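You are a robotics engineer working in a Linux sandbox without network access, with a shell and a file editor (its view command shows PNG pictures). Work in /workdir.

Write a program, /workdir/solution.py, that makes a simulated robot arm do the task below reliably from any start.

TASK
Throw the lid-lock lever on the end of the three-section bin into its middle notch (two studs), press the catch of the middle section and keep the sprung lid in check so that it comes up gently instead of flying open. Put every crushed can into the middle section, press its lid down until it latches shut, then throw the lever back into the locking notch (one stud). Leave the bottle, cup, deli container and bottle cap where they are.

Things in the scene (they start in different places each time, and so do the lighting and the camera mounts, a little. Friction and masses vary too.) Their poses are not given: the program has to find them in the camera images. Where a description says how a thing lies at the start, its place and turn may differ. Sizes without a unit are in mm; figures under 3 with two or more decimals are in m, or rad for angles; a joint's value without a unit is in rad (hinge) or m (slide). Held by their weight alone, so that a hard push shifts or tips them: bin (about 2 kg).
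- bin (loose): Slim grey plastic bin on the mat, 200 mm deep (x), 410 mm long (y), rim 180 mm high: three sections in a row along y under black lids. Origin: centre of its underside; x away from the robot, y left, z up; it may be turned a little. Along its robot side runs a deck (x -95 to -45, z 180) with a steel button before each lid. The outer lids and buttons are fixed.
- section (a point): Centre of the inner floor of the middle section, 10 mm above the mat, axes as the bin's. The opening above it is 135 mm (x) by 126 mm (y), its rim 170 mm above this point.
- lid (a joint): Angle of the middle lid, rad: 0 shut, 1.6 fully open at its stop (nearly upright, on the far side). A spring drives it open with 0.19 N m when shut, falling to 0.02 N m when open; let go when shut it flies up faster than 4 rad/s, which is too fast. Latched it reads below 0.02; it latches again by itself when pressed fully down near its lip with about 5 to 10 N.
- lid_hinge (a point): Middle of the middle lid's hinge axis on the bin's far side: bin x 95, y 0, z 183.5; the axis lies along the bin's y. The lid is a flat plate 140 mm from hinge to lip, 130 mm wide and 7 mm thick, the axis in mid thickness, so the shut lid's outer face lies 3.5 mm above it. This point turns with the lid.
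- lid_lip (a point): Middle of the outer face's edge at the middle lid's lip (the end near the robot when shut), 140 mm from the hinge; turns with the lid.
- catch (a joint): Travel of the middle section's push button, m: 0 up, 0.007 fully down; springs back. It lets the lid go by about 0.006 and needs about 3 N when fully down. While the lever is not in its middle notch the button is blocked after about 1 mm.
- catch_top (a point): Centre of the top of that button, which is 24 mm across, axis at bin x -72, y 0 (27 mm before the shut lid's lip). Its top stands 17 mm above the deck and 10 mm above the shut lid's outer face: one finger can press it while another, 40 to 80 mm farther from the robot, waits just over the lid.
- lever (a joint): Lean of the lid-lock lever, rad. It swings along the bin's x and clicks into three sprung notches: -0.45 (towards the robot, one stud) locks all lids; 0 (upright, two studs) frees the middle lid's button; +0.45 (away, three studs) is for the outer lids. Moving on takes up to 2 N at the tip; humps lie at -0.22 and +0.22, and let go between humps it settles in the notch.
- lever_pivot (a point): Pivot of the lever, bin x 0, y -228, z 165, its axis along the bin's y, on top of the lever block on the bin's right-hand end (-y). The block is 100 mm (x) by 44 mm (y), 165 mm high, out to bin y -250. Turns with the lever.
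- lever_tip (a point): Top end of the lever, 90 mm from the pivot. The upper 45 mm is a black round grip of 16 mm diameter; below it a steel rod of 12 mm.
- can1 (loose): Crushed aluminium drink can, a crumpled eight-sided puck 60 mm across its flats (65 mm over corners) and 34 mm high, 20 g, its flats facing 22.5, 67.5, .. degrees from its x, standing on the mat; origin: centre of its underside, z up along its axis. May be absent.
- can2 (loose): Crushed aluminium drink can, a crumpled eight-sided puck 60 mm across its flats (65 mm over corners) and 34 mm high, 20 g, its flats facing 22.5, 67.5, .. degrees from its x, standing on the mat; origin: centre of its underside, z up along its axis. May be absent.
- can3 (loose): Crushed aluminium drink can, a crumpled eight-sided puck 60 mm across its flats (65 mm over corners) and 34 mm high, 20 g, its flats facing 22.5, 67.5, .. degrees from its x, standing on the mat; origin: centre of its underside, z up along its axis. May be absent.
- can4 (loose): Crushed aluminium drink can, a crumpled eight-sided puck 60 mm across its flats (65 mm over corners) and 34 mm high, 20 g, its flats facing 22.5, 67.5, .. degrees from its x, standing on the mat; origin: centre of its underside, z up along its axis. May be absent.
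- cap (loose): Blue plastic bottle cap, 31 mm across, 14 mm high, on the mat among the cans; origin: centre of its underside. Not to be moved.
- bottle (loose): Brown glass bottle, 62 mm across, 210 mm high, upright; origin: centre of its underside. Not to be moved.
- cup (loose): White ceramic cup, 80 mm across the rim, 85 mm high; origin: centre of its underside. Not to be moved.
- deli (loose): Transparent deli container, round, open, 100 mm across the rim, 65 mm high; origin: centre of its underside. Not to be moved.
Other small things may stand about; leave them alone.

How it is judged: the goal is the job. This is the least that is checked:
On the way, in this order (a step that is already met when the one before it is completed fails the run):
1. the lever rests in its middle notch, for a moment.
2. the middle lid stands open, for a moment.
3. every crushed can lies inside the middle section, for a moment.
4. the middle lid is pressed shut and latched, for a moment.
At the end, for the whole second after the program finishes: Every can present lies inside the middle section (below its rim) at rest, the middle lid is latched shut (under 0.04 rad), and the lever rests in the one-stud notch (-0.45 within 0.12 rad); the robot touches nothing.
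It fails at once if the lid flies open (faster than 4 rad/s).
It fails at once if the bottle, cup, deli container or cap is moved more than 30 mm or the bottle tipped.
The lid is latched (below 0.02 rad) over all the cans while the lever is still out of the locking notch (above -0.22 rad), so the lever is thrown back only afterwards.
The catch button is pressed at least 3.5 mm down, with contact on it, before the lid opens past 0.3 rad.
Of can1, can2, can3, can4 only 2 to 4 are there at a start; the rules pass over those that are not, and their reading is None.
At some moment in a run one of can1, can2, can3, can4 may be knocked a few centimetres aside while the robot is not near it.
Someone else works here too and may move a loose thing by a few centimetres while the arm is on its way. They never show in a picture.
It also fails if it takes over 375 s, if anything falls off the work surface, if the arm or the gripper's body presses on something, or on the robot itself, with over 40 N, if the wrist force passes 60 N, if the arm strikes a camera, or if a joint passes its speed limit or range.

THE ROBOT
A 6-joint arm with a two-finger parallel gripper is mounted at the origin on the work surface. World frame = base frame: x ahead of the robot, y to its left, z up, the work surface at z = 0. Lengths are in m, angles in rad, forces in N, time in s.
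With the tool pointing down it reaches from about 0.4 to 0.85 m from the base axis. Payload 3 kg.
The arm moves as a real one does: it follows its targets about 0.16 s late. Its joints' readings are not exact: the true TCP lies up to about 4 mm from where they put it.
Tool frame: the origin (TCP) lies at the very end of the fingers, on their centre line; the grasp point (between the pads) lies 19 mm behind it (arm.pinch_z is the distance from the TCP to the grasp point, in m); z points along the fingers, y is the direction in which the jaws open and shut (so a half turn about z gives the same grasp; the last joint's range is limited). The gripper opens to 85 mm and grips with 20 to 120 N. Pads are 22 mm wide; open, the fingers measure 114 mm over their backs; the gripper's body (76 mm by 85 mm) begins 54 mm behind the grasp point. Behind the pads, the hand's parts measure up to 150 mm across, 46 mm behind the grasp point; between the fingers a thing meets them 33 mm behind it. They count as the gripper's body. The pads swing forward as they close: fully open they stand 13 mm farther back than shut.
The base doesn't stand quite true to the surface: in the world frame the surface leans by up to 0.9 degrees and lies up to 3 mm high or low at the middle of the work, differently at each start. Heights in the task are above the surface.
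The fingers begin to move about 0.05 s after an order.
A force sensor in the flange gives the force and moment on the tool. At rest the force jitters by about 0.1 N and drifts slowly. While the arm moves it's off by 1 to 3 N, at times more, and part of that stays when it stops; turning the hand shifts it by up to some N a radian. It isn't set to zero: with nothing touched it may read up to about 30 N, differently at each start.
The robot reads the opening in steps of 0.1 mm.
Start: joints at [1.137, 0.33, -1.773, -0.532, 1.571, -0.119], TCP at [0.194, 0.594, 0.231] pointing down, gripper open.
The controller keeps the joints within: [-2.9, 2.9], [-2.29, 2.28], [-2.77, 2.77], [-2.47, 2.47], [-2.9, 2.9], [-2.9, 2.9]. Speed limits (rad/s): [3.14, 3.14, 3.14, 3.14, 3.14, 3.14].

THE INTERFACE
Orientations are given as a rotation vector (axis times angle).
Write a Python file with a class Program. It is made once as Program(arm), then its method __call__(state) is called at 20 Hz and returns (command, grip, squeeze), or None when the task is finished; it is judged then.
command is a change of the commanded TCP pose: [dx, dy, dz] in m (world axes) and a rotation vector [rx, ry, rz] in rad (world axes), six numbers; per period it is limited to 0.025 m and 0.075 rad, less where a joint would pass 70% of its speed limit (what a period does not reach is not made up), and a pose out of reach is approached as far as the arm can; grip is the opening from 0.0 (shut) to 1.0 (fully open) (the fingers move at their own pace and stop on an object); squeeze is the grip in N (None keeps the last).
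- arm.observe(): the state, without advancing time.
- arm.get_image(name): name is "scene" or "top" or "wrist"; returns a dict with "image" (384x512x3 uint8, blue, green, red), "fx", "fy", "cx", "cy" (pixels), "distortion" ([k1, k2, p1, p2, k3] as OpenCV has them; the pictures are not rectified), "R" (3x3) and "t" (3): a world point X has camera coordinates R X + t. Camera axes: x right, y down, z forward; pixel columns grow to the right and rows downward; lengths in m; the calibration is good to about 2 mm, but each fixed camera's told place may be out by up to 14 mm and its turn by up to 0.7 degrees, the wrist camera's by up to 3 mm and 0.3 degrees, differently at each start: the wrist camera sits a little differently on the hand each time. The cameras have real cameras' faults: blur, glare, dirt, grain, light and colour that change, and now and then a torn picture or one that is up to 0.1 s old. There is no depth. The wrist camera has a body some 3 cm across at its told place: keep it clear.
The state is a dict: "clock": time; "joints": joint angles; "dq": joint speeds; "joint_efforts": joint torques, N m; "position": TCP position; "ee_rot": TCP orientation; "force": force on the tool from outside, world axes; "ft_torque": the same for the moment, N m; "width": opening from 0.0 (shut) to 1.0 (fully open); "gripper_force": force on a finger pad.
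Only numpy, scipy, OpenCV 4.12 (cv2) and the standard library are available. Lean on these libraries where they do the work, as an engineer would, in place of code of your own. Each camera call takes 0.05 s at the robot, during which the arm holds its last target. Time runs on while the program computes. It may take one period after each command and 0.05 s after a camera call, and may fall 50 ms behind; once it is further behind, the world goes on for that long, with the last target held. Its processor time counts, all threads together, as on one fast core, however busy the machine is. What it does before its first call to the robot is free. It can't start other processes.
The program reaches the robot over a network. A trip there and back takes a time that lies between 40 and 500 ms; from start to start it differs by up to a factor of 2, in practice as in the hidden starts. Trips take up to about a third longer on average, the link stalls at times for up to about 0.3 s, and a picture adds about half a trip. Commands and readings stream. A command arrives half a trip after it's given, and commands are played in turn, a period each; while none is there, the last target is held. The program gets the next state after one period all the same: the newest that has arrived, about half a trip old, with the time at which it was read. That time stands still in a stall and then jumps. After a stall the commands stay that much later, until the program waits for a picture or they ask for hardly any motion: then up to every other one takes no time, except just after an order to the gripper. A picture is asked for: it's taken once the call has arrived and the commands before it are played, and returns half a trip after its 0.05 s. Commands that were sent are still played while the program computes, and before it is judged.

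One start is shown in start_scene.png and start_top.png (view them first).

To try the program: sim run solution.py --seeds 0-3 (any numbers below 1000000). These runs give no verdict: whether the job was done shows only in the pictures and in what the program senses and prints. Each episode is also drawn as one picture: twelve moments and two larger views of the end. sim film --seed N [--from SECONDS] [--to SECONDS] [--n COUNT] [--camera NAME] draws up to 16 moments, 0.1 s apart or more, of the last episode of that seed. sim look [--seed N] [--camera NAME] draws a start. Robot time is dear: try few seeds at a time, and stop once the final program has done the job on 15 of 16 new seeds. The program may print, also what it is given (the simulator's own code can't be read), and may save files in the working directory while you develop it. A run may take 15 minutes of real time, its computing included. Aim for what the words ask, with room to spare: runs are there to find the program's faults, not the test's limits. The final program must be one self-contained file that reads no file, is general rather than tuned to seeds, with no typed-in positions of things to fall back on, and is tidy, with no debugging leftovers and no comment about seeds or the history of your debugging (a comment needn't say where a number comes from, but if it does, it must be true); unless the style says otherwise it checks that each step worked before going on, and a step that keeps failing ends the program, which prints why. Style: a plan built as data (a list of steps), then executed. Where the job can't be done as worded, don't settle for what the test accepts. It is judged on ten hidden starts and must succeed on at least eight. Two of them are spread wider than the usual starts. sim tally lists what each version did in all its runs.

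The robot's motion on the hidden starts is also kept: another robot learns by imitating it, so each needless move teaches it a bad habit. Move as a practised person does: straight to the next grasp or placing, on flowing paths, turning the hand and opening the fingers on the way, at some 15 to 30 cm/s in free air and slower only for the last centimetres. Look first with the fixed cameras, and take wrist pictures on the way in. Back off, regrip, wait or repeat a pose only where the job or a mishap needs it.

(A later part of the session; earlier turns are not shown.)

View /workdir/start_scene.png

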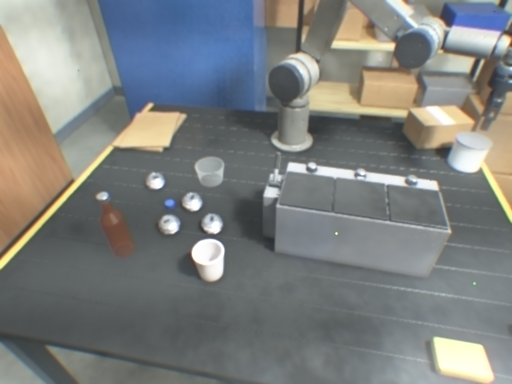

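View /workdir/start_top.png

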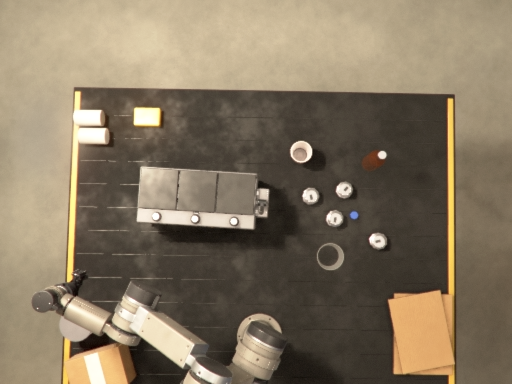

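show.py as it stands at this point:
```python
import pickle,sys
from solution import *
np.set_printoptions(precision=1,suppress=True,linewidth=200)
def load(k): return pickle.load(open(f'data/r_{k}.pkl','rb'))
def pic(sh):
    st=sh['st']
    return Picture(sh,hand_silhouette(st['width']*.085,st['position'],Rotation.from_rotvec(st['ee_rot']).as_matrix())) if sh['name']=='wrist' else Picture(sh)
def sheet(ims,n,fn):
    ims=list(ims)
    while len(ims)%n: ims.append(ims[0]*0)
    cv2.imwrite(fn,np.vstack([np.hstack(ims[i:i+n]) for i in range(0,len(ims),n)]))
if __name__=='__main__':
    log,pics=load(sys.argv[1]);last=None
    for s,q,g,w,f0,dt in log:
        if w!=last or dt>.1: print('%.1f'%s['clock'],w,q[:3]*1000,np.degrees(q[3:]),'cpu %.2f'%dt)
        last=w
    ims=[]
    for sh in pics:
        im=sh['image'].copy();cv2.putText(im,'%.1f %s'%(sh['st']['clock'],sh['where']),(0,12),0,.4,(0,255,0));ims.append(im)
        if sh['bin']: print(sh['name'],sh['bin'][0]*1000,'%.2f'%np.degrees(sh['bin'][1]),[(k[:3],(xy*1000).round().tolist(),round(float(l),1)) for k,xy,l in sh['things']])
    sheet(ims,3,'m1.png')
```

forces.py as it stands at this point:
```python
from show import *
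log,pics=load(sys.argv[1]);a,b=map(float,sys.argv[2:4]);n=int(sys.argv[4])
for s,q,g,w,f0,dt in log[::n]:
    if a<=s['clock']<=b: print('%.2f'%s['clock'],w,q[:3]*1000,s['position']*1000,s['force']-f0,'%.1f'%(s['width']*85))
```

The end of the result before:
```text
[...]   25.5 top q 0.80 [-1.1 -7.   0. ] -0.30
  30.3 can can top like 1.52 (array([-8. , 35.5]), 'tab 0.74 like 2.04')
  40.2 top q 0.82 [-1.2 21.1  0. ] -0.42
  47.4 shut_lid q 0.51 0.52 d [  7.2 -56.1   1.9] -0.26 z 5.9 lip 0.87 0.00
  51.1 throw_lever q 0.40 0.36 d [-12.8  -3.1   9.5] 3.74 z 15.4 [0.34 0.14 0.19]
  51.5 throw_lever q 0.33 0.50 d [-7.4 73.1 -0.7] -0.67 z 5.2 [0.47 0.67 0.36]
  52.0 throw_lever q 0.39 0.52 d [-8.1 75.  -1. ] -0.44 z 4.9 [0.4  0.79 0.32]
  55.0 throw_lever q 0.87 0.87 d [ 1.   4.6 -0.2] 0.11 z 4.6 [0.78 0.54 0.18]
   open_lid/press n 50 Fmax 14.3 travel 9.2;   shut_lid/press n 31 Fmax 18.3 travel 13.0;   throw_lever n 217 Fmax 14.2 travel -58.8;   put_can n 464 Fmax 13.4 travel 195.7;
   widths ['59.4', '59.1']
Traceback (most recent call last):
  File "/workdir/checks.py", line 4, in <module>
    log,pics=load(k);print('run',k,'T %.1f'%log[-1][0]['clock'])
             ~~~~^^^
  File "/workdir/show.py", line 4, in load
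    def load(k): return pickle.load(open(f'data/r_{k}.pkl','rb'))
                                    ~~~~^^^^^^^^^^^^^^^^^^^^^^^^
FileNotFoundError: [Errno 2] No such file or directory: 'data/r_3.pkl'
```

```bash
cd /workdir; sim film --seed 27 --from 13 --to 35 --n 16 --camera top; python3 show.py 2; python3 forces.py 1 23.5 26.6 3
```

View /workdir/pics/film_5_27.png

View /workdir/m1.png

```text
picture: /workdir/pics/part_1_27.png
0.0 look_over_table [193.5 594.  230.7] [72.  0.] cpu 0.84
0.7 throw_lever/move/follow [193.6 594.  231.1] [72.  0.] cpu 0.00
3.3 throw_lever/look_at_bin/wait [495.5 110.  285. ] [91.9  0. ] cpu 0.00
3.5 throw_lever/move/follow [495.5 109.9 284.7] [91.9  0. ] cpu 0.09
6.0 throw_lever/look_at_bin/wait [528.2 118.5 289.4] [92.4  0. ] cpu 0.00
6.3 open_lid/move/follow [528.1 118.8 289.3] [92.4  0. ] cpu 0.10
8.3 open_lid/press [466.7 330.6 200. ] [92.4  0. ] cpu 0.00
10.8 open_lid/move/follow [466.7 330.6 191.1] [92.4  0. ] cpu 0.00
13.8 open_lid/look_at_bin/wait [563.7 284.6 349.3] [92.4  0. ] cpu 0.00
14.0 put_can/follow [563.7 284.5 349.7] [92.3  0. ] cpu 0.35
18.1 put_can/look_at_can/wait [ 626.9 -356.1   82.5] [62.4  0. ] cpu 0.00
18.3 put_can/grasp_can/follow [ 626.8 -356.    82.4] [62.4  0. ] cpu 0.16
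20.1 put_can/grasp_can/wait [ 615.9 -325.1    7.5] [82.5  0. ] cpu 0.00
20.4 put_can/follow [ 615.9 -325.1    7.8] [82.5  0. ] cpu 0.07
24.9 put_can/wait [526.2 333.  154. ] [44.2  0. ] cpu 0.00
25.1 put_can/follow [526.2 333.  154.3] [44.2  0. ] cpu 0.48
29.7 put_can/look_at_can/wait [ 379.6 -352.6   82.5] [89.2  0. ] cpu 0.00
29.9 put_can/grasp_can/follow [ 379.6 -352.5   82.5] [89.1  0. ] cpu 0.24
34.6 put_can/grasp_can/wait [ 371.6 -317.1    7.5] [-52.5   0. ] cpu 0.00
34.9 put_can/follow [ 371.6 -317.1    7.8] [-52.5   0. ] cpu 0.07
39.6 put_can/wait [527.3 303.4 154. ] [44.1  0. ] cpu 0.00
39.8 shut_lid/move/follow [527.3 303.4 154.3] [44.1  0. ] cpu 0.35
44.5 shut_lid/press [500.4 302.3 193.3] [92.3  0. ] cpu 0.00
46.1 shut_lid/move/follow [500.5 302.3 180.6] [92.3  0. ] cpu 0.00
46.8 shut_lid/look_at_bin/wait [518.1 303.  227.8] [92.3  0. ] cpu 0.00
47.0 throw_lever/move/follow [518.1 302.7 227.8] [92.3  0. ] cpu 0.19
50.5 throw_lever/look_at_bin/wait [490.7  30.5 290.9] [92.  0.] cpu 0.00
50.7 throw_lever/move/follow [490.8  30.7 290.7] [92.  0.] cpu 0.72
54.4 throw_lever/look_at_bin/wait [480.9 105.8 289.9] [91.6  0. ] cpu 0.00
54.6  [480.9 105.8 289.9] [91.6  0. ] cpu 0.07
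wrist [513.4 325.7   0. ] 1.90 [('bot', [611.0, -424.0], 0.0), ('cap', [624.0, -166.0], 0.0), ('cup', [733.0, -80.0], 0.0), ('del', [314.0, -238.0], 0.0), ('can', [623.0, -335.0], 1.3), ('can', [376.0, -328.0], 1.5), ('oth', [366.0, -7.0], 0.5)]
wrist [511.1 333.    4.4] 2.37 [('bot', [611.0, -424.0], 0.0), ('cap', [624.0, -166.0], 0.0), ('cup', [733.0, -80.0], 0.0), ('del', [314.0, -238.0], 0.0), ('can', [623.0, -335.0], 1.3), ('can', [376.0, -328.0], 1.5), ('oth', [366.0, -7.0], 0.5)]
wrist [511.7 332.5   3.8] 2.35 [('bot', [611.0, -424.0], 0.0), ('cap', [624.0, -166.0], 0.0), ('cup', [733.0, -80.0], 0.0), ('del', [314.0, -238.0], 0.0), ('can', [623.0, -335.0], 1.3), ('can', [376.0, -328.0], 1.5), ('oth', [366.0, -7.0], 0.5)]
top [514.2 332.5   4. ] 2.40 [('bot', [611.0, -424.0], 0.0), ('cap', [624.0, -166.0], 0.0), ('cup', [733.0, -80.0], 0.0), ('del', [314.0, -238.0], 0.0), ('can', [623.0, -335.0], 1.3), ('can', [376.0, -328.0], 1.5), ('oth', [366.0, -7.0], 0.5)]
wrist [514.2 332.5   4. ] 2.40 [('bot', [615.0, -445.0], 0.0), ('cap', [627.0, -187.0], 0.0), ('cup', [737.0, -101.0], 0.0), ('del', [317.0, -259.0], 0.0), ('can', [627.0, -356.0], 1.3), ('can', [380.0, -353.0], 1.5), ('oth', [369.0, -31.0], 0.5)]
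top [514.2 332.5   4. ] 2.40 [('bot', [615.0, -445.0], 0.0), ('cap', [627.0, -187.0], 0.0), ('cup', [737.0, -101.0], 0.0), ('del', [317.0, -259.0], 0.0), ('can', [380.0, -353.0], 1.5), ('oth', [369.0, -31.0], 0.5)]
wrist [515.3 302.9   4. ] 2.30 [('bot', [615.0, -445.0], 0.0), ('cap', [627.0, -187.0], 0.0), ('cup', [737.0, -101.0], 0.0), ('del', [317.0, -259.0], 0.0), ('can', [380.0, -353.0], 1.5), ('oth', [369.0, -31.0], 0.5)]
top [515.3 302.9   4. ] 2.30 [('bot', [615.0, -445.0], 0.0), ('cap', [627.0, -187.0], 0.0), ('cup', [737.0, -101.0], 0.0), ('del', [317.0, -259.0], 0.0), ('oth', [369.0, -31.0], 0.5)]
wrist [515.3 302.9   4. ] 2.30 [('bot', [615.0, -445.0], 0.0), ('cap', [627.0, -187.0], 0.0), ('cup', [737.0, -101.0], 0.0), ('del', [317.0, -259.0], 0.0), ('oth', [369.0, -31.0], 0.5)]
wrist [522.5 246.8   5.9] 2.04 [('bot', [615.0, -445.0], 0.0), ('cap', [627.0, -187.0], 0.0), ('cup', [737.0, -101.0], 0.0), ('del', [317.0, -259.0], 0.0), ('oth', [369.0, -31.0], 0.5)]
wrist [522.5 246.8   5.9] 2.04 [('bot', [615.0, -445.0], 0.0), ('cap', [627.0, -187.0], 0.0), ('cup', [737.0, -101.0], 0.0), ('del', [317.0, -259.0], 0.0), ('oth', [369.0, -31.0], 0.5)]
wrist [522.5 246.8   5.9] 2.04 [('bot', [615.0, -445.0], 0.0), ('cap', [627.0, -187.0], 0.0), ('cup', [737.0, -101.0], 0.0), ('del', [317.0, -259.0], 0.0), ('oth', [369.0, -31.0], 0.5)]
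wrist [514.5 321.8   4.9] 1.61 [('bot', [615.0, -445.0], 0.0), ('cap', [627.0, -187.0], 0.0), ('cup', [737.0, -101.0], 0.0), ('del', [317.0, -259.0], 0.0), ('oth', [369.0, -31.0], 0.5)]
23.51 put_can/follow [513.5 -73.  278.2] [ 520.1 -112.5  130.8] [0.2 0.8 0.2] 59.1
23.65 put_can/follow [508.9 -40.4 293.7] [ 520.3 -112.6  170.2] [ 0.3  0.2 -0.7] 59.1
23.81 put_can/follow [503.2  -0.5 299.3] [ 519.2 -111.3  213.3] [-0.7  0.9 -0.8] 59.1
23.96 put_can/follow [497.4  40.4 299.6] [517.2 -99.1 248.2] [-0.  -0.4 -1.2] 59.1
24.09 put_can/follow [491.6  81.3 299.6] [514.6 -79.1 271.6] [-0.3  0.1 -0.9] 59.1
24.26 put_can/follow [485.8 122.1 299.7] [509.9 -43.4 289.6] [ 0.4  0.4 -0.4] 59.1
24.38 put_can/follow [480.  162.9 297.8] [506.8 -13.6 296.2] [ 0.2 -0.3 -1. ] 59.1
24.55 put_can/follow [474.7 200.  287.1] [503.   33.6 302.2] [-0.1  0.5 -1.7] 59.1
24.72 put_can/follow [470.8 227.7 266.4] [496.8  79.4 302.3] [ 0.2  0.9 -1.3] 59.1
24.82 put_can/follow [468.2 245.5 235.7] [491.1 109.  302.3] [ 0.1  0.8 -1.8] 59.1
24.99 put_can/follow [467.2 252.6 206.7] [481.4 153.7 296.9] [-0.4 -0.  -1. ] 59.1
25.15 put_can/follow [467.  254.3 184.2] [477.7 192.6 288.5] [-0.   0.9 -0.1] 59.1
25.31 put_can/follow [467.  254.4 167.4] [475.8 222.8 269.7] [-1.3  0.1  0.3] 59.1
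25.46 put_can/follow [467.  254.4 158.1] [473.6 240.7 240.2] [-0.2  0.4  0.7] 59.1
25.61 put_can/follow [467.  254.4 150.3] [472.5 248.7 212.3] [-0.3 -0.1  0.3] 59.1
25.75 put_can/wait [467.  254.4 148.8] [472.2 251.1 190.5] [-1.  -0.1 -0.9] 59.1
25.91 put_can/wait [467.  254.4 148.8] [472.1 251.6 173.1] [-0.7  0.4 -0.7] 59.1
```

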